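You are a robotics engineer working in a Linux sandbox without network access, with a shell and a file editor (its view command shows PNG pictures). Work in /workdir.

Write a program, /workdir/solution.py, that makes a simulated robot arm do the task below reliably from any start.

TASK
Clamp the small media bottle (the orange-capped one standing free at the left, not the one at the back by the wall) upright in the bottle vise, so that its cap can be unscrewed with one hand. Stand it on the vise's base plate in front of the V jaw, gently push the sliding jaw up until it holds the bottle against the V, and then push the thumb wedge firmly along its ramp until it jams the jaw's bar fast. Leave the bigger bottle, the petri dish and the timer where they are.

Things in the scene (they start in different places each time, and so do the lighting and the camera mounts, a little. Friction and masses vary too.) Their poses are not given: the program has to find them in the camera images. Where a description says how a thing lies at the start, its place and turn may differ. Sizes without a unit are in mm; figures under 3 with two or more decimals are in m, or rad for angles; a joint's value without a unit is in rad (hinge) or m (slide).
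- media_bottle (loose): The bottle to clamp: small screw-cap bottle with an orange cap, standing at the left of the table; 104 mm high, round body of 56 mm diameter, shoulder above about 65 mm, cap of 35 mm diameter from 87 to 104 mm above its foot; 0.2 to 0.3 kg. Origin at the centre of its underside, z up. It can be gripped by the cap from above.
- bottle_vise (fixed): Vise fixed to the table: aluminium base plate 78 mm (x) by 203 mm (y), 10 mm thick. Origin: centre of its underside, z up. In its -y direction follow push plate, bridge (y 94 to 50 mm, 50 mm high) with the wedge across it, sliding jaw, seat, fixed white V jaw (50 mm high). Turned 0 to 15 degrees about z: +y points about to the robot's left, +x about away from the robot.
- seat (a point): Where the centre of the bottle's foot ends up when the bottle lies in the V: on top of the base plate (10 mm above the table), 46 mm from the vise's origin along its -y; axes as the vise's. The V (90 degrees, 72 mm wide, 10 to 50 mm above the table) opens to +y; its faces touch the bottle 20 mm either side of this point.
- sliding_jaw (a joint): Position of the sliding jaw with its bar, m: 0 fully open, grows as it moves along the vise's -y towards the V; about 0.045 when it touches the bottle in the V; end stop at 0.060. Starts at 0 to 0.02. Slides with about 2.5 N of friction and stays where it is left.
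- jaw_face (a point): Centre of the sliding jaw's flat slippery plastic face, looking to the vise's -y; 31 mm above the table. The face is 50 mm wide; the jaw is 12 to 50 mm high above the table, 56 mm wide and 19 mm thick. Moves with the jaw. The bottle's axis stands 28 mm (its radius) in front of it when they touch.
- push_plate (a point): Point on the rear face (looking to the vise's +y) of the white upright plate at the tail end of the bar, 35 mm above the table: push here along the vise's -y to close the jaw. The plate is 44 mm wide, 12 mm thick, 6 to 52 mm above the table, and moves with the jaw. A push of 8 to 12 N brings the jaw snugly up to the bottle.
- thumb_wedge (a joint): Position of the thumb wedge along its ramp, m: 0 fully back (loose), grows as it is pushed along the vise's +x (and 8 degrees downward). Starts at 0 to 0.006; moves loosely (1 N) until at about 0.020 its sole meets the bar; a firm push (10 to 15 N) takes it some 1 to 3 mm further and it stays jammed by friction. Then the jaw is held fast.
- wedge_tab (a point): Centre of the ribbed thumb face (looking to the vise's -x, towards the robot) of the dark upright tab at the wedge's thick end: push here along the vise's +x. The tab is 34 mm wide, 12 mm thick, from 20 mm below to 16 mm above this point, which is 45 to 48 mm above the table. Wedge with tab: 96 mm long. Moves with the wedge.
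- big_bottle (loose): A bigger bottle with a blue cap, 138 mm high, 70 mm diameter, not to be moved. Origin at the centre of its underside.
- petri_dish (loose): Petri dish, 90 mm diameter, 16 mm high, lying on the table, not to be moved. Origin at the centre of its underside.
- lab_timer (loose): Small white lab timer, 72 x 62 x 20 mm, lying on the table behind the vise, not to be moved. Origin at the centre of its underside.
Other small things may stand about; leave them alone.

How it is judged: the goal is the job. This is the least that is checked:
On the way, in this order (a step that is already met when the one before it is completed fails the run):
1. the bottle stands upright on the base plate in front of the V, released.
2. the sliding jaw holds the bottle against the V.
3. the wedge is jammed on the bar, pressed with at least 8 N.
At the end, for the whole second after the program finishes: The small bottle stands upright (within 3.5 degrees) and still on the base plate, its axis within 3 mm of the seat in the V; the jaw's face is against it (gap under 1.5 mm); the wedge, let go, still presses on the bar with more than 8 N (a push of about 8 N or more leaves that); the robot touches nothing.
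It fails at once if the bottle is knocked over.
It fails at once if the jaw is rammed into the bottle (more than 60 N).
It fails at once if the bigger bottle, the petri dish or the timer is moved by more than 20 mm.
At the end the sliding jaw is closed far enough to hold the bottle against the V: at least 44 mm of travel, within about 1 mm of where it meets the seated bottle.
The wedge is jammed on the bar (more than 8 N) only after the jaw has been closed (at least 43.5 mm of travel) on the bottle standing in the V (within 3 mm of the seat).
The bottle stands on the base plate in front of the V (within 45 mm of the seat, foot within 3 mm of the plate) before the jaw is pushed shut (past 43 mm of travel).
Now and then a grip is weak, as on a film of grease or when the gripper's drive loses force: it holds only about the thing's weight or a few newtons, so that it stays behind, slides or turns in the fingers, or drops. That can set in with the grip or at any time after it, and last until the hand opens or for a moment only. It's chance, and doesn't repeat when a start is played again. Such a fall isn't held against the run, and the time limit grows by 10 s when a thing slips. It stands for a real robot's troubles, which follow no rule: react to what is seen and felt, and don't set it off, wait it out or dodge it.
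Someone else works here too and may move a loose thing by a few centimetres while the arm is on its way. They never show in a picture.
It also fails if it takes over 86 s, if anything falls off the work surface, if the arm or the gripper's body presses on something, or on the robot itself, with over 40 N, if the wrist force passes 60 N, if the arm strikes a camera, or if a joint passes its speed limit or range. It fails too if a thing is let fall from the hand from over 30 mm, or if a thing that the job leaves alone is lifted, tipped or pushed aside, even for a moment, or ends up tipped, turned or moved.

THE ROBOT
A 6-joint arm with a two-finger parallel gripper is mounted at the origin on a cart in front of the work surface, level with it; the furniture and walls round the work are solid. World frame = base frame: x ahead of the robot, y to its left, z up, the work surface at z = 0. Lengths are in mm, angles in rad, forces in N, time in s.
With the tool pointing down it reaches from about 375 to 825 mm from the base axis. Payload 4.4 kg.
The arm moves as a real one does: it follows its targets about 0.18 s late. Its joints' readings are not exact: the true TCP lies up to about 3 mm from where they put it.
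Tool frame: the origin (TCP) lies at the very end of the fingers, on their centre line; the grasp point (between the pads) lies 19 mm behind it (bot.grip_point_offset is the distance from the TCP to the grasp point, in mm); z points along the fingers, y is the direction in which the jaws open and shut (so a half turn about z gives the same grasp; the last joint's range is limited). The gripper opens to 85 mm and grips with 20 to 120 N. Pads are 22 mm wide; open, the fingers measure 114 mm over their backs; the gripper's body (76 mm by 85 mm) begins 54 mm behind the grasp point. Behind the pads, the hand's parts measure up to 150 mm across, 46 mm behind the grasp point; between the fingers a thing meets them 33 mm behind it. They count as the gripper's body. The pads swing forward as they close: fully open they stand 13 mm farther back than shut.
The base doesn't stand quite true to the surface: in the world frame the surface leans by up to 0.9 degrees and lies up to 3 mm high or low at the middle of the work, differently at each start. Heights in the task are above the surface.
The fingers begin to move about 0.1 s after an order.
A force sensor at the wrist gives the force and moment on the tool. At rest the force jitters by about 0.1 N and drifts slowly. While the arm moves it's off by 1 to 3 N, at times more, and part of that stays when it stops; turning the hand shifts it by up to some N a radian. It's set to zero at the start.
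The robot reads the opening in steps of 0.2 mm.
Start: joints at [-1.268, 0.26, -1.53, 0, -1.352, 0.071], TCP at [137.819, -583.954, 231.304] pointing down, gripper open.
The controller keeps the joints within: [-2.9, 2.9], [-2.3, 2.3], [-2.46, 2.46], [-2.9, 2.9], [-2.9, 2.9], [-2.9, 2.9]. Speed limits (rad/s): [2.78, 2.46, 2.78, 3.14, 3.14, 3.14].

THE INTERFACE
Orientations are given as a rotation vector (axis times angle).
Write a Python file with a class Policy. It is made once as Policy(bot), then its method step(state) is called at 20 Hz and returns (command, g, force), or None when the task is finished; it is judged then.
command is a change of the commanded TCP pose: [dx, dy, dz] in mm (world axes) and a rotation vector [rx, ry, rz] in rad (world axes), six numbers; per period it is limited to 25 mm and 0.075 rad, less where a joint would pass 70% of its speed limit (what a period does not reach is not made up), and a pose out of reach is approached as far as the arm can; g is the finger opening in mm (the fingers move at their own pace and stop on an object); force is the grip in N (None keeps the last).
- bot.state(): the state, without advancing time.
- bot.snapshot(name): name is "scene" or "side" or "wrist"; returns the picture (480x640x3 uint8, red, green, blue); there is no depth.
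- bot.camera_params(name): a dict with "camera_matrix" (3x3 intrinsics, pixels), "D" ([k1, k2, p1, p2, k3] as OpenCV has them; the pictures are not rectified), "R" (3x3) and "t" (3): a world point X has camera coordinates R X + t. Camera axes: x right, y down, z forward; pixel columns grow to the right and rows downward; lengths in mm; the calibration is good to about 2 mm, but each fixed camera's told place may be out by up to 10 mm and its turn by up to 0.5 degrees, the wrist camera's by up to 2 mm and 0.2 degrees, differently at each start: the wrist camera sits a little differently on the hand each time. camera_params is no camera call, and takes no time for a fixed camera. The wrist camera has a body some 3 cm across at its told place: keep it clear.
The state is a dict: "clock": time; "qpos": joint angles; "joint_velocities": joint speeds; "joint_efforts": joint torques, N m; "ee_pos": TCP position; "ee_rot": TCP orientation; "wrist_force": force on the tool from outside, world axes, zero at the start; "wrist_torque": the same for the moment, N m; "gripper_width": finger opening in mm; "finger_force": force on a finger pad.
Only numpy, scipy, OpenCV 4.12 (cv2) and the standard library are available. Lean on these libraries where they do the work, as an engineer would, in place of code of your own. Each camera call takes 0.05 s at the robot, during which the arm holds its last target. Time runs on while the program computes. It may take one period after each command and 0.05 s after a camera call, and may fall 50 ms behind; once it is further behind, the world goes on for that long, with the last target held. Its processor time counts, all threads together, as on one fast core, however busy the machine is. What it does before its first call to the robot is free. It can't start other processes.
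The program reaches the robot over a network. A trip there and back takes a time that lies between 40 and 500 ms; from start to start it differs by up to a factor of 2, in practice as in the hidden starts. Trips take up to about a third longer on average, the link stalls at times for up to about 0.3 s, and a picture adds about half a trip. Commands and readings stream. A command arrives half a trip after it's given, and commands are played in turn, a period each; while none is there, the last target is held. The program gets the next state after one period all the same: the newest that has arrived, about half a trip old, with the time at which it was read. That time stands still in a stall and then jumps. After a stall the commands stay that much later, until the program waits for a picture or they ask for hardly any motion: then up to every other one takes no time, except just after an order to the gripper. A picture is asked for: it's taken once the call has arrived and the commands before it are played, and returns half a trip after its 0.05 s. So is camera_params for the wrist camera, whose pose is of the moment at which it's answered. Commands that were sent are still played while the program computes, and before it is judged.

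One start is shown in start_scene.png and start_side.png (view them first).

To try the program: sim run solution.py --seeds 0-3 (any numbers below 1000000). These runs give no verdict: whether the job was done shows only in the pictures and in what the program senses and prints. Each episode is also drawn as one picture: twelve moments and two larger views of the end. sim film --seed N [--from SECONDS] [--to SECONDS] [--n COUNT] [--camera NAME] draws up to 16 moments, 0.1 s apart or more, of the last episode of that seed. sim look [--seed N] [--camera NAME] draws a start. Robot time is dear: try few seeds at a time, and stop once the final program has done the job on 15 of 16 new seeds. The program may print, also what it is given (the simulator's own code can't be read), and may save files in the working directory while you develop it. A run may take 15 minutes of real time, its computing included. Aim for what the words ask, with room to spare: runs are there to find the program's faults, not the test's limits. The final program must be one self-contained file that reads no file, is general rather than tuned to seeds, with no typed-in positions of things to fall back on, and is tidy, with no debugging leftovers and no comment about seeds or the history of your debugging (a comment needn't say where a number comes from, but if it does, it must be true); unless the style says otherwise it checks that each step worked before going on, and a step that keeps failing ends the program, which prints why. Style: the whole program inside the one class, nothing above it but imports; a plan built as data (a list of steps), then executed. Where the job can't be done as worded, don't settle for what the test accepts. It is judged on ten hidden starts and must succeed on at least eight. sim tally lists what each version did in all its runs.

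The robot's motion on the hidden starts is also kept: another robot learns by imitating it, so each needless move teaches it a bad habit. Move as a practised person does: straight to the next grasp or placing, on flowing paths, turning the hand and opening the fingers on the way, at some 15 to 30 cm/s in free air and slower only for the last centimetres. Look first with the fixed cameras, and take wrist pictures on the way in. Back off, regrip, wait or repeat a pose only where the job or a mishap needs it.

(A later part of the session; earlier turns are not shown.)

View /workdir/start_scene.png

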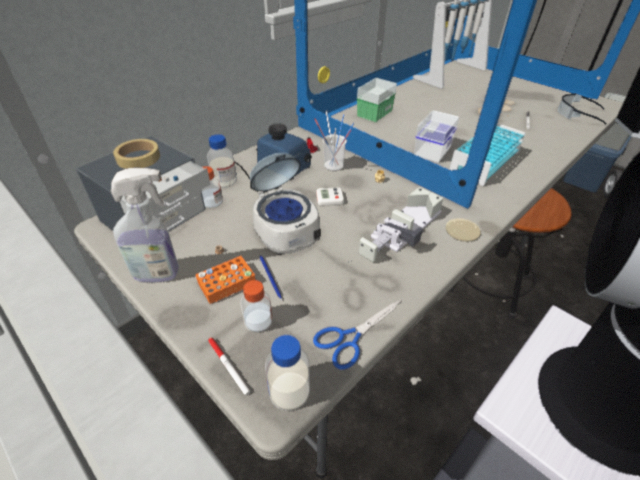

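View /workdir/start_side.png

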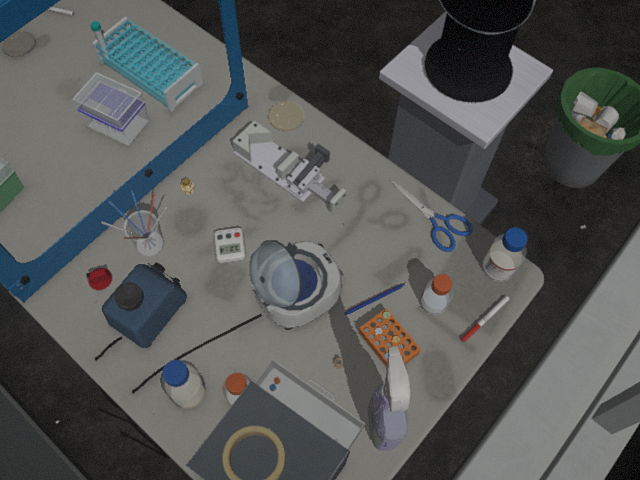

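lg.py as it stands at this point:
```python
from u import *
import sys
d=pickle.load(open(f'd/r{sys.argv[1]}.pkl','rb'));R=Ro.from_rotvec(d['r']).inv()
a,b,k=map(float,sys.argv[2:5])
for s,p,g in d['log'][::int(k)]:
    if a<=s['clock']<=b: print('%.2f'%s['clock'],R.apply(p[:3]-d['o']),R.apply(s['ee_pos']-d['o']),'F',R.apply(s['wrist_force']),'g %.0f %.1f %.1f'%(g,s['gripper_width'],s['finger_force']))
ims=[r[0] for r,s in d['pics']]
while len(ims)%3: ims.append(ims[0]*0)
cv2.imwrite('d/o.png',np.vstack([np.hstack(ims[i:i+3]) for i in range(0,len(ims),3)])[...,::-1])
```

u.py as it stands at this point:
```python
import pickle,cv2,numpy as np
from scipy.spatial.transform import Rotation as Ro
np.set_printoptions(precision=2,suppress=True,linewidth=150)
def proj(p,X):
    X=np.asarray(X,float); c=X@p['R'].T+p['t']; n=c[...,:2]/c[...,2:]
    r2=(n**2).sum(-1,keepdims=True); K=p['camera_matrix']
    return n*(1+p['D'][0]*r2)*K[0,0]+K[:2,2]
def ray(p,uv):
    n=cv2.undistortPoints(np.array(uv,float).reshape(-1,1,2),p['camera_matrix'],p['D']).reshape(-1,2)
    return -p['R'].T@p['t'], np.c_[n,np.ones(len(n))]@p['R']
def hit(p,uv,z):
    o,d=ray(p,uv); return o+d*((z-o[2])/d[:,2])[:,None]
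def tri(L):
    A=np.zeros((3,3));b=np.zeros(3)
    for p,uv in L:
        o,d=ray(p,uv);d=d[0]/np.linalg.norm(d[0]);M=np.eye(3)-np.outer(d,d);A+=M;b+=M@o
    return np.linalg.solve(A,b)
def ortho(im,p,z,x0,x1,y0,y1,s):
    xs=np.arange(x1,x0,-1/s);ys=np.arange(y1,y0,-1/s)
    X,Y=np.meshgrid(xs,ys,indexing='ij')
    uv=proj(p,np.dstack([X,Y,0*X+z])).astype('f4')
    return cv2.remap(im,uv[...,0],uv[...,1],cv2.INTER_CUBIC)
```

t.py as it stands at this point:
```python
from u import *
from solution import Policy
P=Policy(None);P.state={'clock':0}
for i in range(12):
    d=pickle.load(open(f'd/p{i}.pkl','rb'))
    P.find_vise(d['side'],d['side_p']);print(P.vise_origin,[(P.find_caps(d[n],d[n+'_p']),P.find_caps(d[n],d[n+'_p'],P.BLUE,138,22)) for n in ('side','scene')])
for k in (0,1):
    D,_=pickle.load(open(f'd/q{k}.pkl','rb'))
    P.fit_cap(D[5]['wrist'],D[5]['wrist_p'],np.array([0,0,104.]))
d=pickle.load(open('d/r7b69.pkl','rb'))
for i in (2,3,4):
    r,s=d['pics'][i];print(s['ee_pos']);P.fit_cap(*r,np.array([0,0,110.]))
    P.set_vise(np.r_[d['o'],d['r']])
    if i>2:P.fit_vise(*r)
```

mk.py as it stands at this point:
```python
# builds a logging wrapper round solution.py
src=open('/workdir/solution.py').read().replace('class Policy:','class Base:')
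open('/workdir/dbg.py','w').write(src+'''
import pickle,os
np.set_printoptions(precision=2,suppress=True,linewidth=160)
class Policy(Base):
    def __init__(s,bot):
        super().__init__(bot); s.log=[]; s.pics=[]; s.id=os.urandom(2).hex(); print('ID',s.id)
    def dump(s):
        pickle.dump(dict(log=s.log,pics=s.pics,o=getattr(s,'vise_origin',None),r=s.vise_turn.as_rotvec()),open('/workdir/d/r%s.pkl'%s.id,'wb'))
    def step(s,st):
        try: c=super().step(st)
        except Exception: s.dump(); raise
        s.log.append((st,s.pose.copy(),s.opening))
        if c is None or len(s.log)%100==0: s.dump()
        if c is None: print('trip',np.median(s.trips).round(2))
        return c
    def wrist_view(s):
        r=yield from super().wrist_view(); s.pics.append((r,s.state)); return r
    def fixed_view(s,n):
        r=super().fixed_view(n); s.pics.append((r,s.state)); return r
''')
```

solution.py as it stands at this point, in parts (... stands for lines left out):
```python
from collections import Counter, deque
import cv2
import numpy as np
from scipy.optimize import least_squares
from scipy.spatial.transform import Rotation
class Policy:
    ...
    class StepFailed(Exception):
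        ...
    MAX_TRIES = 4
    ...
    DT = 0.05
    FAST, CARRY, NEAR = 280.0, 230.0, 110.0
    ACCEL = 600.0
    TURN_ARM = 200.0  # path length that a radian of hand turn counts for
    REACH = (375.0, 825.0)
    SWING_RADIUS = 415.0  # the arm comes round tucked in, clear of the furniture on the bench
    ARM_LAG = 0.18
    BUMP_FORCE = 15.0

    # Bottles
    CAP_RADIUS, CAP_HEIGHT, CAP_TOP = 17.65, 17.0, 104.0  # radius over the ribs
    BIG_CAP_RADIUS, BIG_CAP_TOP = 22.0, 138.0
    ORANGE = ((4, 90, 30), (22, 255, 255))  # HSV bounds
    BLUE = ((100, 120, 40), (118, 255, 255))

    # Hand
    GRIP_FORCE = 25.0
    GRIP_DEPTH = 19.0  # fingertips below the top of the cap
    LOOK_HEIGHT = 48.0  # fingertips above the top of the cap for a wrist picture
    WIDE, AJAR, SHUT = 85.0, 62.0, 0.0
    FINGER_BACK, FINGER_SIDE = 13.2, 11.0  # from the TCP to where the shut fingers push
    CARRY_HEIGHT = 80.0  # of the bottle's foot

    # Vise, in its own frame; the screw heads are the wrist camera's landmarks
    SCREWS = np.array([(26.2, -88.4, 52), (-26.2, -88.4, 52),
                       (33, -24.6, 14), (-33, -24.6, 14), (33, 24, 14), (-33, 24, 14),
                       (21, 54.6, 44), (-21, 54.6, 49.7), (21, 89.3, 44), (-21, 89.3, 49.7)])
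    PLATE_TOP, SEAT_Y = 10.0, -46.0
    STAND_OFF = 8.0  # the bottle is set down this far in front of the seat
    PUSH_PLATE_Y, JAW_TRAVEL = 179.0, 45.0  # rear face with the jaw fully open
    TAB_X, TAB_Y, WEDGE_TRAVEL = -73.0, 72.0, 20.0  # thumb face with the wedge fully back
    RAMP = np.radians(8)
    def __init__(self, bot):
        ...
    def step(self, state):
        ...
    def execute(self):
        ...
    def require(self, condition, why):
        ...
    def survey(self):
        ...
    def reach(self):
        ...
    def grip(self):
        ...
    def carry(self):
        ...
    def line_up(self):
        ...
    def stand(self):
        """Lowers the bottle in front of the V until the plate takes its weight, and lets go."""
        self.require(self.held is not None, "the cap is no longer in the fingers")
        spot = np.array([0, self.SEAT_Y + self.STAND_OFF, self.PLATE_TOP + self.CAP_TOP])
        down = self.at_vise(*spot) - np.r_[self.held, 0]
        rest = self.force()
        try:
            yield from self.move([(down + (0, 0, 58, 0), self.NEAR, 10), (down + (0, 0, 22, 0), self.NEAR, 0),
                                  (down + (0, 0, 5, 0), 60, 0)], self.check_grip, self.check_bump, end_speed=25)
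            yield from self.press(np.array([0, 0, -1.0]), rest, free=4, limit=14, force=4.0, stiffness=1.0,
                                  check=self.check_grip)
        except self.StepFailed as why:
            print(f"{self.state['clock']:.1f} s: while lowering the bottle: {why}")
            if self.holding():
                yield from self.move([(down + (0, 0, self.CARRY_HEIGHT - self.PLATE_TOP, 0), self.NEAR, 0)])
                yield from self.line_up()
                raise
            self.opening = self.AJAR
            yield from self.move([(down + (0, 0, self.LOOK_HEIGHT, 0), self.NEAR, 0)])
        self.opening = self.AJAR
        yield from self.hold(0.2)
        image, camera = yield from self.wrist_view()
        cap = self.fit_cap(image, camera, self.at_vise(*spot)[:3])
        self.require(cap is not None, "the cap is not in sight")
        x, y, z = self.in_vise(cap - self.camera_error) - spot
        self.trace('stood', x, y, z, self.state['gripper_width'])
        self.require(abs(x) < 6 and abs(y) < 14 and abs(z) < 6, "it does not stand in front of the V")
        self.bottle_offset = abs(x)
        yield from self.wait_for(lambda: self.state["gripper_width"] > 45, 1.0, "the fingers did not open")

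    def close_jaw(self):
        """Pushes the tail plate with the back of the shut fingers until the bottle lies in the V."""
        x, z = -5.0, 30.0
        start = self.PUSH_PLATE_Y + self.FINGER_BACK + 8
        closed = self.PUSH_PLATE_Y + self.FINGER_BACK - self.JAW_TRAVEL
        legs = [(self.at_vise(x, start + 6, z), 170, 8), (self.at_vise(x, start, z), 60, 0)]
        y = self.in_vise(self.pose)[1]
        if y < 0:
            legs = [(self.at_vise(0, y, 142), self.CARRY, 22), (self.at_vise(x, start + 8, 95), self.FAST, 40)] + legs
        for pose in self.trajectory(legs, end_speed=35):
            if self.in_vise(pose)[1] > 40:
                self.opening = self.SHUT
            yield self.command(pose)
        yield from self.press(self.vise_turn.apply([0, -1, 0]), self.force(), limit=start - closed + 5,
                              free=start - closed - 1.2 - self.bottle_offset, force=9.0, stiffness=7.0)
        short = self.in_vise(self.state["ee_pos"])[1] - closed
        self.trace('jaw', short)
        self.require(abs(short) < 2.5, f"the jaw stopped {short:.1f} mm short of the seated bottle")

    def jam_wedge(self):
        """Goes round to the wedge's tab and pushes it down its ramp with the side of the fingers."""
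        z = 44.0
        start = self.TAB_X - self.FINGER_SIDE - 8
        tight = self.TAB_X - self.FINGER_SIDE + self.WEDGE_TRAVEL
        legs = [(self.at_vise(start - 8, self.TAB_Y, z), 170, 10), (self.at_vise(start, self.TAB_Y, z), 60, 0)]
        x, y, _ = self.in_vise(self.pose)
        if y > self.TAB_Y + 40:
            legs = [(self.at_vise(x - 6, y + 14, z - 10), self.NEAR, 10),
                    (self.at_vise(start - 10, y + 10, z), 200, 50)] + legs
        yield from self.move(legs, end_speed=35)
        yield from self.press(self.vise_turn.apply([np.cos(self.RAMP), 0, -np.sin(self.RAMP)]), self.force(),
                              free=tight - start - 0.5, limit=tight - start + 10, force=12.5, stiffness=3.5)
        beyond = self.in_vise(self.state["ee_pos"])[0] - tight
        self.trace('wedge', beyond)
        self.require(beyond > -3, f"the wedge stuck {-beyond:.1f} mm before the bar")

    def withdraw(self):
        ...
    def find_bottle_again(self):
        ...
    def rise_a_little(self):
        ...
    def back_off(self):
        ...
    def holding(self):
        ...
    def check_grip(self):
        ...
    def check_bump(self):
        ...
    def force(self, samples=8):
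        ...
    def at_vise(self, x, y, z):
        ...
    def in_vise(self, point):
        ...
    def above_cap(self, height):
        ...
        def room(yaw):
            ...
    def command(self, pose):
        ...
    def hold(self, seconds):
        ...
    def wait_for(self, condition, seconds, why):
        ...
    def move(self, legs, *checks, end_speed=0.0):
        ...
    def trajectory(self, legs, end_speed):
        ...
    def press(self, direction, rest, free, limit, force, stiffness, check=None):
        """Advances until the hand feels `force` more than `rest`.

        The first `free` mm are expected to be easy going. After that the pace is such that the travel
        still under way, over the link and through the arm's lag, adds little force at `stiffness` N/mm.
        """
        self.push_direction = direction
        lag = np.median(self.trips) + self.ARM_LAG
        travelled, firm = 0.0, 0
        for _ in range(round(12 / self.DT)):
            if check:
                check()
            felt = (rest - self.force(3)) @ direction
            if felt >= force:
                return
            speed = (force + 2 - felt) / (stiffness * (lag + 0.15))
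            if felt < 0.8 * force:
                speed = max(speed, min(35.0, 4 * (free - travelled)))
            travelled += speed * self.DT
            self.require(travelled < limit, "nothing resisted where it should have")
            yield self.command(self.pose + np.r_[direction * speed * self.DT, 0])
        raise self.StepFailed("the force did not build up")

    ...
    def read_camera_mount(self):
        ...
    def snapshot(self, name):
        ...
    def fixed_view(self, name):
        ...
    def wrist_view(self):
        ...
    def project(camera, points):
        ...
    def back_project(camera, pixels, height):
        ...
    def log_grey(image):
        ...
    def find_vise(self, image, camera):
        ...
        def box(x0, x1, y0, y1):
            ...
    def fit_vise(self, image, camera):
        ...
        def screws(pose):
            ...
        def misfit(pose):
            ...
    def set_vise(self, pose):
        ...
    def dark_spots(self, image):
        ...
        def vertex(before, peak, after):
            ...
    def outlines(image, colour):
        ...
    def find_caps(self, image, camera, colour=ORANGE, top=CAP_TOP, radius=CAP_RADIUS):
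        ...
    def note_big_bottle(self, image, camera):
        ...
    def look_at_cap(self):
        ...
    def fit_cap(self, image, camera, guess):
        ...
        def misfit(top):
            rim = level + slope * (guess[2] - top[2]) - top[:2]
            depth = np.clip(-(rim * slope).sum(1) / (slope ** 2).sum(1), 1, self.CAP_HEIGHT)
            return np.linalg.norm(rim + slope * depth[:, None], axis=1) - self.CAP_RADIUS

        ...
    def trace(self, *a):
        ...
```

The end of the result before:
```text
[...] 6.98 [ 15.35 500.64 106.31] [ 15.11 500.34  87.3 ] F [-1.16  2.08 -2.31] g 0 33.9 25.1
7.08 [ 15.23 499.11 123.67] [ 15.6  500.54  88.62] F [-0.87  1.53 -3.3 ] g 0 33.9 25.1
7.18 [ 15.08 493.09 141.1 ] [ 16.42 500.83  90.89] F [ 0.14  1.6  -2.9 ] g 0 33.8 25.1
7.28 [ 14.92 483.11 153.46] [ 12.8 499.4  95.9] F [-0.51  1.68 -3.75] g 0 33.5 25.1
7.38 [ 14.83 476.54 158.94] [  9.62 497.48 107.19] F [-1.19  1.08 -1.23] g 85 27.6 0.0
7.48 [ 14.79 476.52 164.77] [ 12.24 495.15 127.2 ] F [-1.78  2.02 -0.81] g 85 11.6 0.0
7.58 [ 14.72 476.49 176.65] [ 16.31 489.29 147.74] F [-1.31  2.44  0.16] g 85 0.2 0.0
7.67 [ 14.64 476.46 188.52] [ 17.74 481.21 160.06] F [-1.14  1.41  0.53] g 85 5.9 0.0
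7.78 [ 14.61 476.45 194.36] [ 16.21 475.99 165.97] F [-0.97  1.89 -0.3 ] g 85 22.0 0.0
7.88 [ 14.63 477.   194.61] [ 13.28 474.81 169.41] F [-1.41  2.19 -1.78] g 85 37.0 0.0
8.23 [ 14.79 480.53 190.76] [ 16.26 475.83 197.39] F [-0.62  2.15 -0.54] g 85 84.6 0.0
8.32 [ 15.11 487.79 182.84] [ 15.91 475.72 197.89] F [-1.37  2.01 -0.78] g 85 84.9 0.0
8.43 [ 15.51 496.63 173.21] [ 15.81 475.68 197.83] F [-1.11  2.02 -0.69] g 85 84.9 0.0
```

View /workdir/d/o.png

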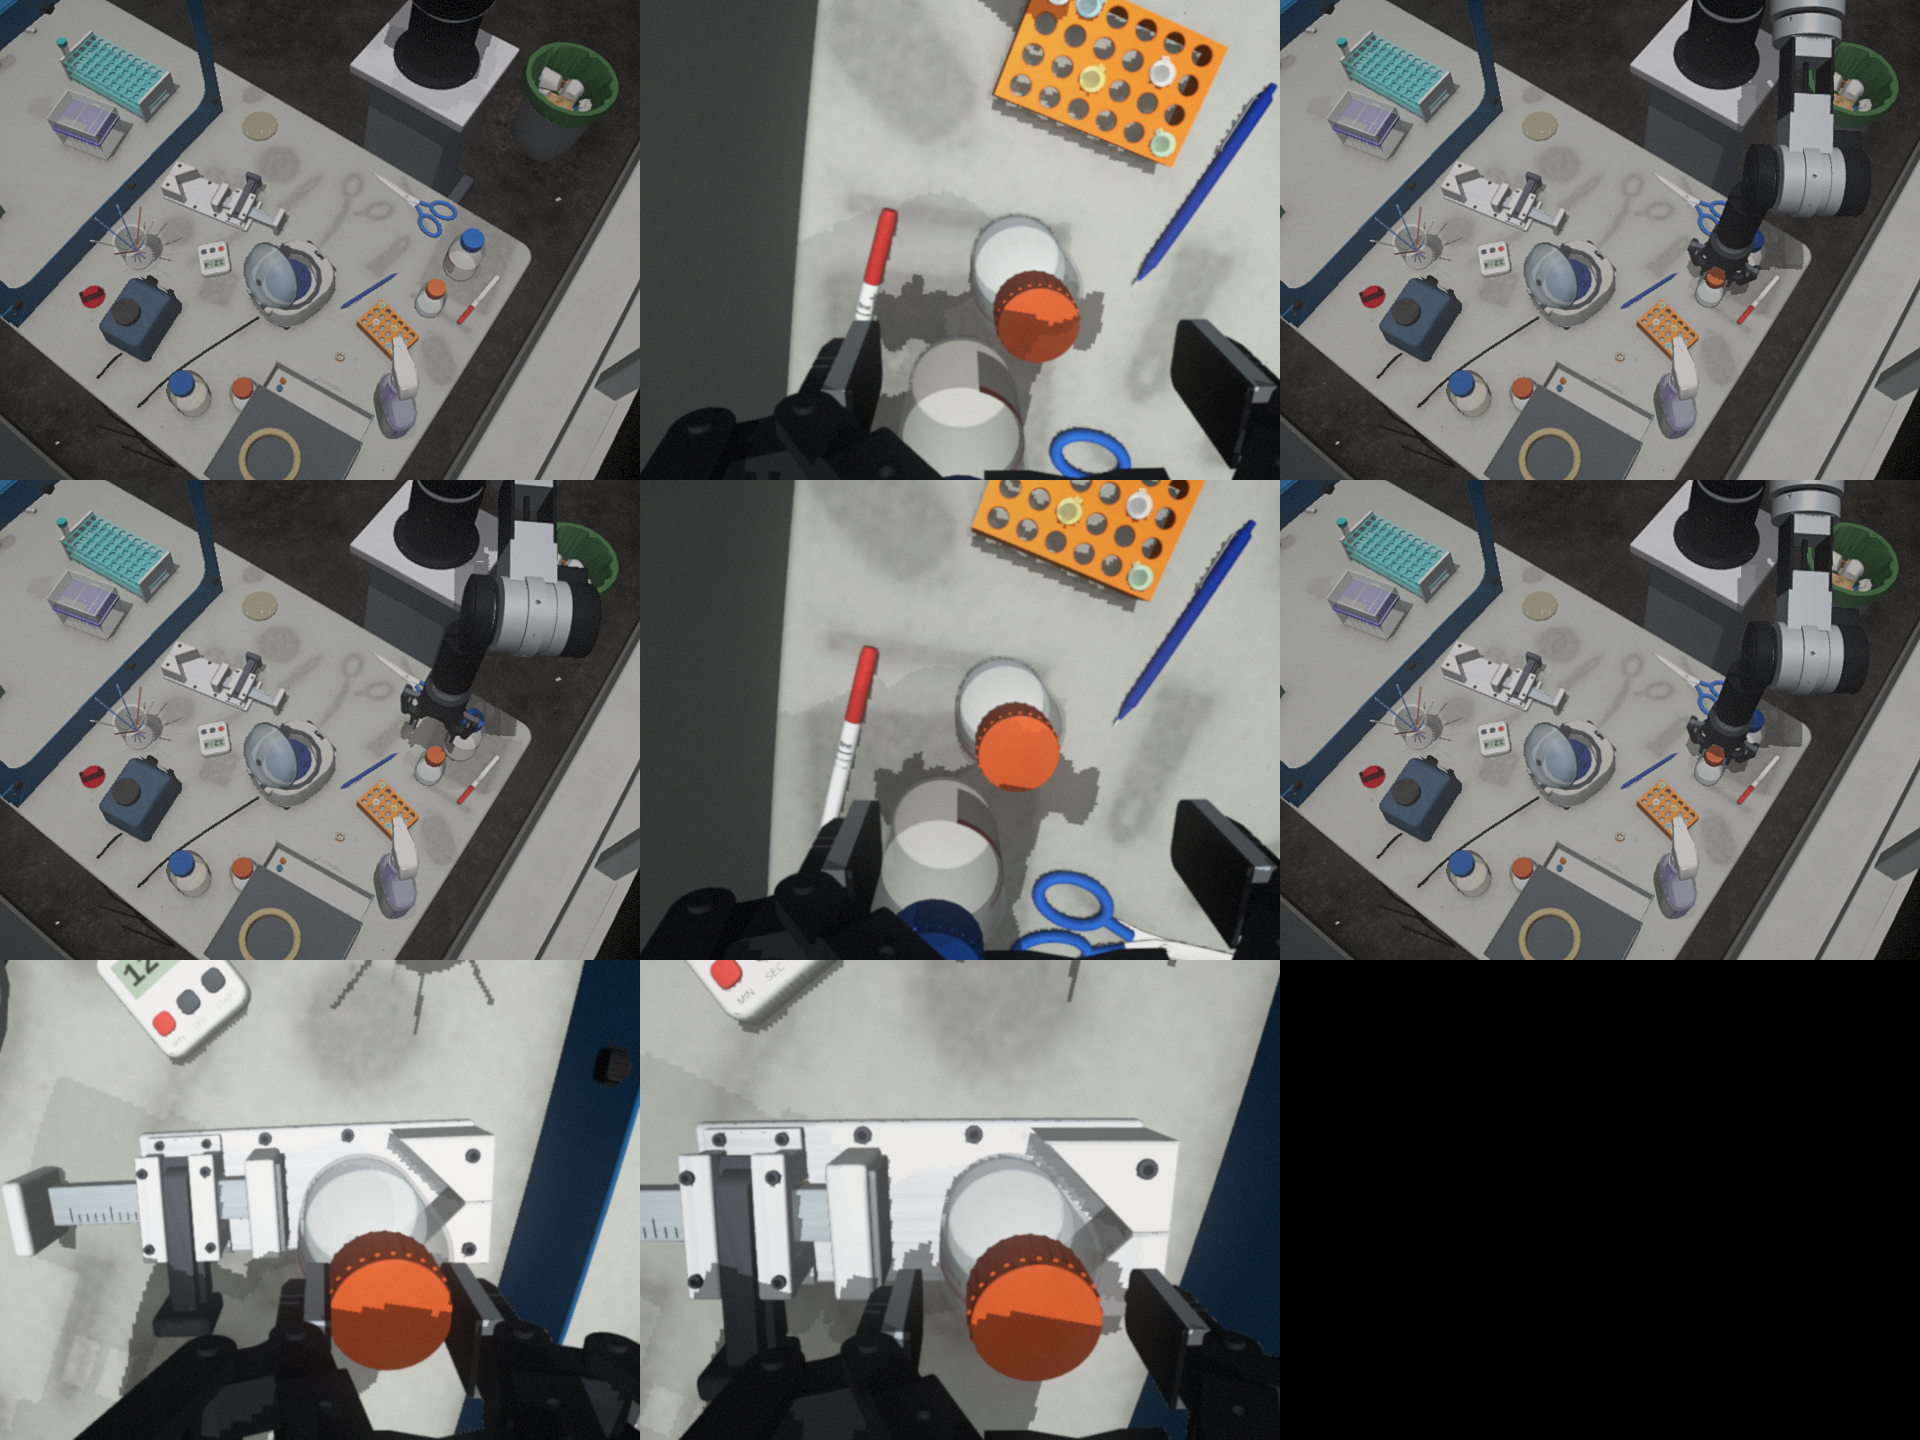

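```bash
cd /workdir; python3 lg.py 1f7b 15.2 17 1 | cut -c1-120; python3 lg.py 0fb0 10.5 12.1 1; cat > t.py <<'E'
from u import *
from solution import Policy
P=Policy(None);P.state={'clock':0}
for k,I in (('7b69',(3,4)),('f0af',(-2,-1)),('1f7b',(-2,-1)),('0fb0',(-2,-1))):
  d=pickle.load(open(f'd/r{k}.pkl','rb'));print(k)
  for i in I:
    r,s=d['pics'][i];print('tcp',s['ee_pos'],np.abs(s['joint_velocities']).max());c=P.fit_cap(*r,s['ee_pos']+[0,0,0])
    P.set_vise(np.r_[d['o'],d['r']]);P.fit_vise(*r);print('   in vise',P.in_vise(c))
E
python3 t.py
```

```text
15.22 [ -2.01 -37.86  97.14] [ -0.96 -39.29 125.5 ] F [-1.41  1.91 -2.93] g 0 34.1 25.2
15.28 [ -2.   -37.86  96.34] [ -1.33 -39.12 119.71] F [-0.15  1.94 -3.88] g 0 34.1 25.2
15.32 [ -2.   -37.85  95.67] [ -1.94 -38.79 113.99] F [-0.98  1.82 -4.19] g 0 34.1 25.2
15.38 [ -1.99 -37.85  94.98] [ -2.48 -38.48 108.95] F [-1.03  2.09 -4.06] g 0 34.1 25.2
15.43 [ -1.99 -37.85  94.28] [ -2.87 -38.27 104.7 ] F [-0.68  2.4  -4.13] g 0 34.1 25.2
15.47 [ -1.98 -37.85  93.58] [ -3.   -38.23 101.88] F [-1.4   1.52 -4.44] g 0 34.1 25.2
15.53 [ -1.98 -37.85  92.88] [ -3.07 -38.14  98.89] F [-0.89  1.91 -3.84] g 0 34.1 25.2
15.57 [ -1.98 -37.85  92.21] [ -3.06 -38.11  97.32] F [-0.59  2.23 -3.3 ] g 0 34.1 25.2
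15.62 [ -1.97 -37.84  91.59] [ -2.85 -38.19  96.53] F [-0.64  2.02 -3.11] g 0 34.1 25.2
15.68 [ -1.97 -37.84  90.99] [ -2.54 -38.39  96.27] F [-0.45  2.34 -3.19] g 0 34.1 25.2
15.72 [ -1.96 -37.84  90.4 ] [ -2.16 -38.59  96.15] F [-0.61  1.92 -2.98] g 0 34.1 25.2
15.78 [ -1.96 -37.84  89.82] [ -1.88 -38.72  96.01] F [-0.78  2.28 -2.97] g 0 34.1 25.2
15.82 [ -1.96 -37.84  89.24] [ -1.62 -38.84  95.86] F [-0.5   2.17 -2.32] g 0 34.1 25.2
15.88 [ -1.95 -37.84  88.73] [ -1.52 -38.88  95.37] F [-0.23  2.01 -1.78] g 0 34.1 25.3
15.93 [ -1.95 -37.84  88.28] [ -1.36 -38.94  95.09] F [ 0.45 10.54 31.15] g 0 34.1 28.1
15.97 [ -1.95 -37.84  88.28] [ -1.28 -38.94  95.01] F [-0.61 13.48 44.27] g 62 34.1 29.2
16.02 [ -1.95 -37.84  88.28] [ -1.15 -39.02  94.93] F [-2.53 14.81 47.71] g 62 34.1 29.6
16.07 [ -1.95 -37.84  88.28] [ -1.03 -39.03  94.94] F [-4.1  15.36 49.19] g 62 34.1 29.7
16.12 [ -1.95 -37.84  88.28] [ -0.84 -39.19  95.01] F [-5.7  16.22 51.45] g 62 34.1 29.9
16.17 [ -1.95 -37.84  88.28] [ -0.74 -39.19  94.96] F [-7.05 16.83 53.2 ] g 62 34.1 30.1
16.23 [ -1.95 -37.84  88.28] [ -0.58 -39.32  94.99] F [-8.37 17.46 56.93] g 62 34.1 30.4
16.27 [ -1.95 -37.84  88.28] [  0.06 -39.66  94.06] F [0.32 1.94 2.18] g 62 40.0 0.0
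16.32 [ -1.95 -37.84  88.28] [ -0.39 -39.44  92.5 ] F [-0.75  2.02  0.57] g 62 47.3 0.0
16.38 [ -1.95 -37.84  88.28] [ -1.28 -38.95  90.84] F [-0.45  2.6  -0.17] g 62 54.7 0.0
16.43 [ -1.92 -37.84  89.02] [ -1.93 -38.64  89.53] F [-1.23  2.37  0.57] g 62 61.2 0.0
16.75 [ -1.85 -37.84  91.17] [ -2.57 -38.34  87.95] F [-1.    1.93 -0.47] g 62 62.0 0.0
16.80 [ -1.72 -37.84  94.78] [ -2.59 -38.32  87.97] F [-0.98  1.75 -0.28] g 62 62.0 0.0
16.85 [ -1.53 -37.84  99.83] [ -2.52 -38.33  88.02] F [-0.86  1.59 -0.42] g 62 62.0 0.0
16.90 [ -1.3  -37.84 106.33] [ -2.56 -38.32  87.98] F [-1.    1.78 -0.34] g 62 62.0 0.0
16.95 [ -1.01 -37.84 114.25] [ -2.57 -38.31  87.97] F [-1.13  1.97 -0.38] g 62 62.0 0.0
17.00 [ -0.73 -37.79 121.92] [ -2.57 -38.32  87.97] F [-0.98  1.67 -0.4 ] g 62 62.0 0.0
10.54 [ -0.84 -38.05  98.84] [ -2.38 -38.55 118.92] F [ 0.66 -2.16 -3.85] g 0 34.1 25.2
10.60 [ -0.83 -38.05  98.18] [ -2.55 -38.52 114.2 ] F [ 0.66 -1.89 -3.79] g 0 34.1 25.2
10.65 [ -0.82 -38.05  97.51] [ -2.31 -38.58 111.04] F [-0.08 -1.53 -3.42] g 0 34.1 25.2
10.70 [ -0.82 -38.06  96.89] [ -1.83 -38.64 108.46] F [-0.09 -1.27 -3.33] g 0 34.1 25.2
10.75 [ -0.81 -38.06  96.27] [ -1.28 -38.69 106.24] F [ 0.17 -2.14 -1.58] g 0 34.1 25.2
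10.81 [ -0.81 -38.06  95.81] [ -0.92 -38.71 103.79] F [ 0.94 -1.71 -1.78] g 0 34.1 25.2
10.84 [ -0.8  -38.06  95.35] [ -0.89 -38.71 102.54] F [ 0.31 -1.76 -3.21] g 0 34.1 25.2
10.91 [ -0.79 -38.06  94.79] [ -1.07 -38.71 100.46] F [ 0.16 -1.21 -2.78] g 0 34.1 25.2
10.94 [ -0.79 -38.06  94.23] [ -1.09 -38.71  99.68] F [ 0.25 -1.3  -2.82] g 0 34.1 25.2
11.00 [ -0.78 -38.06  93.66] [ -0.98 -38.72  98.72] F [ 0.21 -0.79 -2.95] g 0 34.1 25.2
11.05 [ -0.78 -38.06  93.1 ] [ -0.81 -38.73  98.15] F [-0.04 -1.6  -0.17] g 0 34.1 25.5
11.10 [ -0.77 -38.06  92.8 ] [ -0.43 -38.86  97.97] F [-1.4  -5.42 18.87] g 0 34.1 27.1
11.15 [ -0.77 -38.06  92.8 ] [ -0.23 -38.9   97.87] F [-3.1  -6.59 26.37] g 62 34.1 27.7
11.20 [ -0.77 -38.06  92.8 ] [  0.01 -38.89  97.87] F [-4.61 -6.16 28.9 ] g 62 34.1 27.9
11.25 [ -0.77 -38.06  92.8 ] [  0.23 -38.93  97.85] F [-6.57 -6.19 33.72] g 62 34.1 28.4
11.30 [ -0.77 -38.06  92.8 ] [  0.47 -38.98  97.84] F [-8.91 -6.76 43.48] g 62 34.1 29.2
11.35 [ -0.77 -38.06  92.8 ] [  0.77 -39.    97.62] F [-7.44 -4.86 36.78] g 62 34.1 28.6
11.40 [ -0.77 -38.06  92.8 ] [  0.82 -39.03  97.36] F [-9.47 -6.17 44.8 ] g 62 34.1 29.7
11.45 [ -0.77 -38.06  92.8 ] [  1.07 -38.96  96.74] F [-0.43 -1.7  -1.69] g 62 37.7 0.0
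11.50 [ -0.77 -38.06  92.8 ] [  1.12 -38.94  95.95] F [ 0.57 -1.7   0.46] g 62 44.8 0.0
11.55 [ -0.77 -38.06  92.8 ] [  0.29 -38.83  94.96] F [ 0.63 -0.82  0.19] g 62 52.2 0.0
11.60 [ -0.76 -38.06  93.56] [ -0.37 -38.82  94.16] F [ 0.73 -1.49  0.18] g 62 59.7 0.0
11.94 [ -0.73 -38.06  95.76] [ -0.96 -38.73  93.25] F [ 0.76 -1.38 -0.04] g 62 62.0 0.0
11.99 [ -0.67 -38.06  99.45] [ -0.96 -38.71  93.23] F [ 0.54 -1.53 -0.01] g 62 62.0 0.0
12.04 [ -0.59 -38.06 104.62] [ -0.97 -38.74  93.24] F [ 0.58 -1.34  0.02] g 62 62.0 0.0
12.09 [ -0.48 -38.06 111.27] [ -0.97 -38.77  93.24] F [ 0.69 -1.41  0.08] g 62 62.0 0.0
7b69
tcp [ 564.44 -124.18   98.71] 0.003278624951392275
0.0   capfit [ 566.16 -122.63  119.31] 0.78
0.0 screws [1 1 1 0 1 1 1 1 1 1] 0.79 [555.11 -87.17   1.12] [ 0.03  1.   13.82]
   in vise [  0.2  -37.   118.23]
tcp [ 566.46 -124.46  146.53] 0.02456563958495901
0.0   capfit [ 564.43 -123.05  113.71] 0.99
0.0   capfit [ 638.41 -105.48  306.44] 1.0
0.0 screws [1 1 1 0 1 1 1 1 1 1] 0.41 [552.11 -86.45  -0.4 ] [ 0.09  1.1  13.75]
   in vise [  1.07 -38.3  114.21]
f0af
tcp [ 567.19 -167.99  164.81] 0.0012327902208009833
0.0   capfit [ 567.45 -167.54  182.33] 0.78
0.0 screws [1 0 1 0 1 0 1 1 1 1] 0.32 [ 564.96 -116.79   -0.87] [ 0.18  0.33 11.12]
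   in vise [ -8.38 -49.69 183.32]
tcp [ 572.02 -154.76   92.21] 0.0004281016550982559
0.0   capfit [ 574.47 -155.16  116.95] 0.99
0.0   capfit [ 643.88 -140.45  251.63] 1.0
0.0 screws [1 0 1 1 1 0 1 1 1 1] 0.46 [ 565.42 -117.37    0.76] [-0.08  0.52 10.98]
   in vise [  0.63 -38.98 116.15]
1f7b
tcp [ 657.11 -207.94  164.22] 0.0030440658866040795
0.0   capfit [ 659.37 -208.73  186.06] 0.71
0.0 screws [1 1 1 0 1 0 1 1 1 1] 0.36 [ 641.43 -184.74    0.13] [-0.15  0.36 11.1 ]
   in vise [ 11.84 -27.48 185.93]
tcp [ 646.59 -221.41   88.23] 0.0013055132291623145
0.0   capfit [ 650.42 -222.23  116.97] 0.99
0.0 screws [1 0 1 0 0 0 1 1 1 1] 0.49 [ 642.36 -185.18    1.41] [-0.13  0.12 10.92]
   in vise [  0.65 -38.17 115.47]
0fb0
tcp [512.91 -66.64 168.52] 0.01357823250655614
0.0   capfit [513.87 -65.59 187.87] 0.84
0.0 screws [1 1 1 0 1 0 1 1 1 1] 0.31 [508.51 -40.43  -0.36] [0.1  0.63 1.93]
   in vise [  2.44 -25.01 188.3 ]
tcp [509.91 -80.28  92.81] 0.001276135825718963
0.0   capfit [512.39 -79.49 116.74] 0.97
0.0 screws [1 0 1 0 1 0 1 1 1 1] 0.33 [509.21 -40.65   0.7 ] [0.27 0.35 1.69]
   in vise [  1.31 -38.37 116.22]
```

```bash
cd /workdir; cat > t.py <<'E'
from u import *
from solution import Policy
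P=Policy(None);P.state={'clock':0};P.trace=lambda *a:0
S=[]
for k,i in (('7b69',4),('f0af',-1),('1f7b',-1),('0fb0',-1)):
    d=pickle.load(open(f'd/r{k}.pkl','rb'));r,s=d['pics'][i];P.set_vise(np.r_[d['o'],d['r']]);P.fit_vise(*r);S.append((r,P.vise_origin,P.vise_turn,0,114))
for k,i,z in (('7b69',3,96.2),('f0af',-2,100.6),('1f7b',-2,95.3),('0fb0',-2,98.15)):
    d=pickle.load(open(f'd/r{k}.pkl','rb'));r,s=d['pics'][i];R=Ro.from_rotvec(d['r']);S.append((r,d['o'],R,R.inv().apply(s['ee_pos']-d['o'])[2]-z,114))
for rad in (17.5,17.8,18):
  for H in (16,17,18,19,20):
    P.CAP_RADIUS=rad;P.CAP_HEIGHT=H;o=[];q=[];sh=[]
    P.trace=lambda *a:sh.append(a[2]) if abs(a[1][2]-150)<60 else 0
    for r,v,R,dz,z in S:
        c=R.inv().apply(P.fit_cap(*r,np.array([0,0,z+dz]))-v);o.append(c[2]-dz-z);q.append(c[0])
    print(rad,H,np.array(o),np.array(q[:4]),np.array(sh))
im=S[1][0][0].copy()
for c in P.outlines(im,P.ORANGE): im[c[:,1],c[:,0]]=(0,255,0)
cv2.imwrite('d/o.png',cv2.resize(im[230:440,280:490],None,fx=4,fy=4)[...,::-1])
E
python3 t.py; sim film --seed 9 --from 17.5 --to 20.5 --n 6 --camera scene
```

View /workdir/d/o.png

```text
17.5 16 [2.34 3.63 2.91 3.74 4.64 5.94 4.97 5.31] [2.   1.61 1.62 2.29] [0.99 0.98 0.99 0.96 0.73 0.77 0.69 0.82]
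17.5 17 [1.62 3.08 2.37 3.17 3.76 5.08 4.06 4.45] [1.6  1.15 1.16 1.83] [0.99 0.99 0.99 0.97 0.78 0.79 0.71 0.84]
17.5 18 [0.87 2.47 1.77 2.57 2.88 4.23 3.17 3.59] [1.19 0.65 0.66 1.34] [0.99 0.99 1.   0.99 0.8  0.81 0.72 0.85]
17.5 19 [0.09 1.77 1.09 1.88 1.99 3.37 2.29 2.75] [0.78 0.09 0.11 0.8 ] [0.98 1.   1.   0.99 0.82 0.85 0.73 0.88]
17.5 20 [-0.73  0.97  0.33  1.08  1.07  2.45  1.45  1.91] [ 0.34 -0.53 -0.5   0.2 ] [0.98 1.   1.   1.   0.84 0.87 0.73 0.94]
17.8 16 [-0.49  1.75  1.1   1.86  2.78  4.04  3.17  3.42] [0.94 0.57 0.58 1.26] [0.98 0.98 0.98 0.96 0.72 0.75 0.69 0.82]
17.8 17 [-1.2   1.21  0.57  1.28  1.9   3.17  2.24  2.56] [0.55 0.12 0.14 0.8 ] [0.99 0.99 0.99 0.96 0.78 0.78 0.71 0.84]
17.8 18 [-1.94  0.62 -0.    0.7   1.02  2.32  1.34  1.7 ] [ 0.14 -0.37 -0.34  0.32] [0.99 0.99 1.   0.98 0.79 0.8  0.72 0.85]
17.8 19 [-2.72 -0.06 -0.67  0.04  0.13  1.46  0.45  0.85] [-0.28 -0.91 -0.88 -0.2 ] [0.99 1.   1.   0.99 0.81 0.83 0.73 0.87]
17.8 20 [-3.53 -0.83 -1.41 -0.73 -0.78  0.57 -0.4   0.01] [-0.71 -1.51 -1.48 -0.79] [0.98 1.   1.   1.   0.83 0.85 0.72 0.94]
18 16 [-2.38  0.5  -0.1   0.61  1.53  2.78  1.96  2.16] [ 0.23 -0.12 -0.11  0.57] [0.99 0.96 0.96 0.93 0.71 0.75 0.68 0.81]
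18 17 [-3.09 -0.04 -0.63  0.03  0.66  1.9   1.02  1.3 ] [-0.16 -0.57 -0.54  0.11] [0.99 0.99 0.99 0.96 0.76 0.77 0.71 0.83]
18 18 [-3.83 -0.62 -1.19 -0.55 -0.22  1.05  0.13  0.44] [-0.56 -1.05 -1.02 -0.36] [0.99 0.99 1.   0.97 0.78 0.79 0.72 0.85]
18 19 [-4.59 -1.28 -1.84 -1.19 -1.11  0.19 -0.77 -0.41] [-0.98 -1.58 -1.55 -0.87] [0.99 1.   1.   0.99 0.8  0.82 0.73 0.86]
18 20 [-5.4  -2.03 -2.57 -1.94 -2.02 -0.68 -1.63 -1.25] [-1.41 -2.17 -2.13 -1.45] [0.98 1.   1.   1.   0.83 0.85 0.72 0.9 ]
picture: /workdir/pics/part_0_9.png
```

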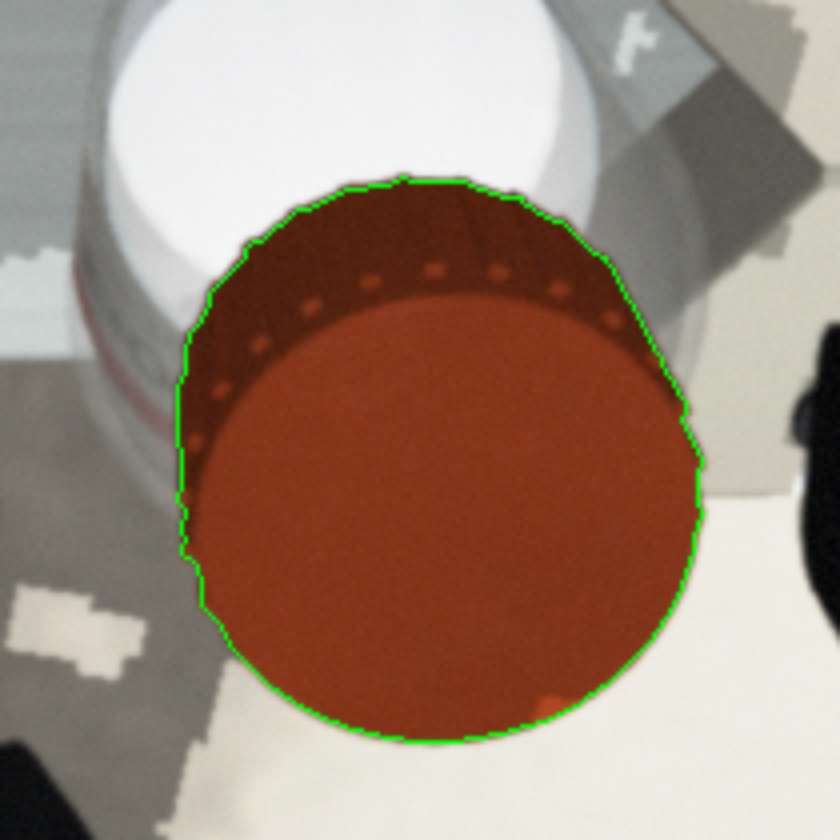

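```bash
cd /workdir; python3 - <<'E'
s=open('solution.py').read()
def R(a,b):
    global s
    assert s.count(a)==1,a
    s=s.replace(a,b)
R('''    CAP_RADIUS, CAP_HEIGHT, CAP_TOP = 17.65, 17.0, 104.0  # radius over the ribs
''','''    CAP_TOP = 104.0
    CAP_RADIUS, CAP_HEIGHT = 17.5, 19.0  # the plain cylinder that best fits the ribbed cap's outline
''')
R('.sum(1), 1, self.CAP_HEIGHT)','.sum(1), 0, self.CAP_HEIGHT)')
R('GRIP_FORCE = 25.0','GRIP_FORCE = 20.0')
R('GRIP_DEPTH = 19.0','GRIP_DEPTH = 18.0')
R('= 13.2, 11.0','= 13.9, 11.0')
R('''(down + (0, 0, 22, 0), self.NEAR, 0),
                                  (down + (0, 0, 5, 0), 60, 0)], self.check_grip, self.check_bump, end_speed=25)
            yield from self.press(np.array([0, 0, -1.0]), rest, free=4, limit=14, force=4.0, stiffness=1.0,
                                  check=self.check_grip)
''','''(down + (0, 0, 28, 0), 90, 0),
                                  (down + (0, 0, 10, 0), 60, 0)], self.check_grip, self.check_bump, end_speed=35)
            yield from self.press(np.array([0, 0, -1.0]), rest, free=9.5, limit=18, force=3.5, stiffness=3.0,
                                  check=self.check_grip)
            self.opening = self.AJAR
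            yield self.command(np.r_[self.pose[:2], max(self.pose[2], self.state["ee_pos"][2] - 1), self.pose[3]])
''')
R('''            yield from self.move([(down + (0, 0, self.LOOK_HEIGHT, 0), self.NEAR, 0)])
        self.opening = self.AJAR
        yield from self.hold(0.2)
''','''            yield from self.move([(down + (0, 0, self.LOOK_HEIGHT, 0), self.NEAR, 0)])
        yield from self.hold(0.15)
''')
R('free=start - closed - 1.2 - self.bottle_offset, force=9.0, stiffness=7.0','free=start - closed - 0.6 - self.bottle_offset, force=8.0, stiffness=10.0')
R('force=12.5','force=12.0')
R('travelled, firm = 0.0, 0','travelled = 0.0')
R('''            if felt < 0.8 * force:
''','''            if (self.pose[:3] - self.state["ee_pos"]) @ direction > 3:
                speed = 0.0  # let the arm catch up
            if felt < 0.8 * force:
''')
R('(rest - self.force(3)) @ direction','(rest - self.force(2)) @ direction')
open('solution.py','w').write(s)
E
cat > pk.py <<'E'
from u import *
import sys,re
for k in re.findall(r'ID (\w+)',open(sys.argv[1]).read()):
    d=pickle.load(open(f'd/r{k}.pkl','rb'));R=Ro.from_rotvec(d['r']).inv()
    T=np.array([s['clock'] for s,p,g in d['log']]);P=R.apply(np.array([s['ee_pos'] for s,p,g in d['log']])-d['o']);F=R.apply(np.array([s['wrist_force'] for s,p,g in d['log']]))
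    F0=np.median(F[(P[:,1]>60)&(P[:,1]<200)&(P[:,2]>60)&(T>8)],axis=0);F=F-F0
    m=lambda a,v:(v[a].max().round(1),round(a.sum()*.05,1)) if a.any() else None
    print(k,'grip %s place %s jaw %s wedge %s'%tuple(str(np.array(x)) for x in (m((P[:,1]>215),F[:,2]),m((P[:,1]<0)&(P[:,1]>-60)&(P[:,2]<105),F[:,2]),m((abs(P[:,0]+5)<8)&(P[:,2]<40)&(P[:,1]<152),F[:,1]),m((abs(P[:,1]-72)<5)&(P[:,2]<50)&(P[:,0]>-67),-F[:,0]*.99+F[:,2]*.139))))
E
python3 mk.py; sim run dbg.py --seeds 2-7 > o.txt; grep -v -E "capfit|score|drawn" o.txt; python3 pk.py o.txt
```

View /workdir/pics/part_0_9.png

```text
seed 2: ran (23.82 s)
  peaks (forces smoothed over 0.04 s; joint_speed as a share of its limit): {'wrist_N': 18.9, 'joint_speed': 0.24}; upsets: ['media_bottle was moved 19 mm at 3.8 s']
  printed:
    ID 14c7
    0.4 coarse [ 582. -149.    0.] 0.0 [541.02 190.53 104.  ] [593.2  304.02]
    4.7 cap [537.25 168.65 102.34] [ -3.77 -21.88  -1.66]
    9.2 screws [1 1 0 0 1 0 1 1 1 1] 0.59 [ 557.39 -165.47   -4.79] [-0.18  0.    1.04]
    9.2 held [ 2.07 -0.01 20.98] [ 0.   -0.84 -0.  ]
    12.2 stood 0.41 -0.11 0.91 62.0
    17.5 jaw 0.34
    21.6 wedge 4.07
    The bottle is clamped.
    trip 0.16
seed 3: ran (24.46 s)
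  peaks (forces smoothed over 0.04 s; joint_speed as a share of its limit): {'wrist_N': 23.23, 'joint_speed': 0.24}; upsets: ['media_bottle was moved 25 mm at 3.7 s']
  printed:
    ID 6d69
    0.3 coarse [ 582. -175.    0.] 0.1 [553.22 305.05 104.  ] [427.19 335.09]
    5.0 cap [533.34 325.21 103.16] [-19.88  20.16  -0.84]
    10.3 screws [0 1 1 0 1 1 1 1 1 1] 0.46 [ 577.86 -175.81   -2.54] [0.04 0.09 8.54]
    10.3 held [ 1.51  0.14 18.81] [ 0.07 -0.7  -0.  ]
    13.6 stood 0.29 0.04 -0.72 62.0
    18.8 jaw 0.13
    22.2 wedge 1.51
    The bottle is clamped.
    trip 0.16
seed 4: ran (24.89 s, 0.05 s of it while the program computed)
  peaks (forces smoothed over 0.04 s; joint_speed as a share of its limit): {'wrist_N': 21.46, 'joint_speed': 0.24}
  printed:
    ID a0c9
    0.4 coarse [498. -57.   0.] 0.0 [465.26 328.86 104.  ] [559.24 301.44]
    5.3 cap [466.03 331.9  104.56] [0.77 3.04 0.56]
    10.3 screws [1 0 1 0 1 0 1 1 1 1] 0.28 [497.46 -52.28   1.54] [0.12 0.28 0.81]
    10.3 held [ 0.72 -0.   18.06] [ 0.   -0.82 -0.  ]
    13.5 stood 0.41 -0.13 0.51 62.0
    19.1 jaw -0.1
    22.6 wedge 1.3
    The bottle is clamped.
    trip 0.21
seed 5: ran (24.12 s, 0.05 s of it while the program computed)
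  peaks (forces smoothed over 0.04 s; joint_speed as a share of its limit): {'wrist_N': 20.53, 'joint_speed': 0.24}
  printed:
    ID 5a44
    0.4 coarse [566. -83.   0.] 0.05 [443.85 290.8  104.  ] [579.09 297.25]
    5.0 cap [445.12 288.93 103.98] [ 1.27 -1.87 -0.02]
    9.8 screws [1 1 1 0 1 1 1 1 1 1] 0.56 [560.74 -84.89  -4.29] [0.22 0.43 3.92]
    9.8 held [ 1.    0.05 18.82] [ 0.06 -1.13 -0.  ]
    13.0 stood 0.5 0.21 0.34 62.0
    18.5 jaw 0.04
    21.8 wedge 0.79
    The bottle is clamped.
    trip 0.18
seed 6: ran (24.66 s)
  peaks (forces smoothed over 0.04 s; joint_speed as a share of its limit): {'wrist_N': 21.13, 'joint_speed': 0.24}
  printed:
    ID 9458
    0.3 coarse [ 580. -173.    0.] 0.05 [561.02 314.24 104.  ] [427.51 333.91]
    5.2 cap [554.36 303.43 110.4 ] [ -6.66 -10.81   6.4 ]
    10.2 screws [1 1 1 0 1 0 1 1 1 1] 0.33 [ 570.44 -184.96    2.87] [-0.01  0.45  5.27]
    10.2 held [ 0.79  0.03 18.74] [ 0.05 -1.02 -0.  ]
    13.3 stood 0.33 -0.72 0.53 62.0
    18.7 jaw 0.25
    22.4 wedge 2.34
    The bottle is clamped.
    trip 0.15
seed 7: ran (24.28 s)
  peaks (forces smoothed over 0.04 s; joint_speed as a share of its limit): {'wrist_N': 26.7, 'joint_speed': 0.23}
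  printed:
    ID a994
    0.4 coarse [ 542. -121.    0.] 0.0 [506.1  183.18 104.  ] [421.78 331.01]
    4.6 cap [508.43 182.12 104.95] [ 2.33 -1.06  0.95]
    9.0 screws [1 1 1 0 1 1 1 1 1 1] 0.32 [ 536.51 -122.05   -1.46] [0.25 0.12 3.13]
    9.0 held [ 0.92 -0.   18.79] [ 0.  -0.2 -0. ]
    12.6 stood 1.11 -0.12 0.63 62.0
    18.4 jaw 0.05
    22.0 wedge 3.37
    The bottle is clamped.
    trip 0.18
6 run
14c7 grip [1.8 3.4] place [12.8  2.1] jaw [11.4  1.9] wedge [15.6  1.8]
6d69 grip [9.2 4.8] place [10.6  2.3] jaw [11.5  1.9] wedge [17.7  1.3]
a0c9 grip [12.7  3.8] place [22.2  2.2] jaw [11.6  2.2] wedge [17.7  1.4]
5a44 grip [7.2 3.6] place [13.5  2.2] jaw [11.2  2.1] wedge [16.8  1.2]
9458 grip [11.4  4.4] place [15.8  2. ] jaw [11.4  2. ] wedge [16.9  1.5]
a994 grip [13.2  3.1] place [24.3  2.4] jaw [12.7  2.4] wedge [15.6  1.5]
```

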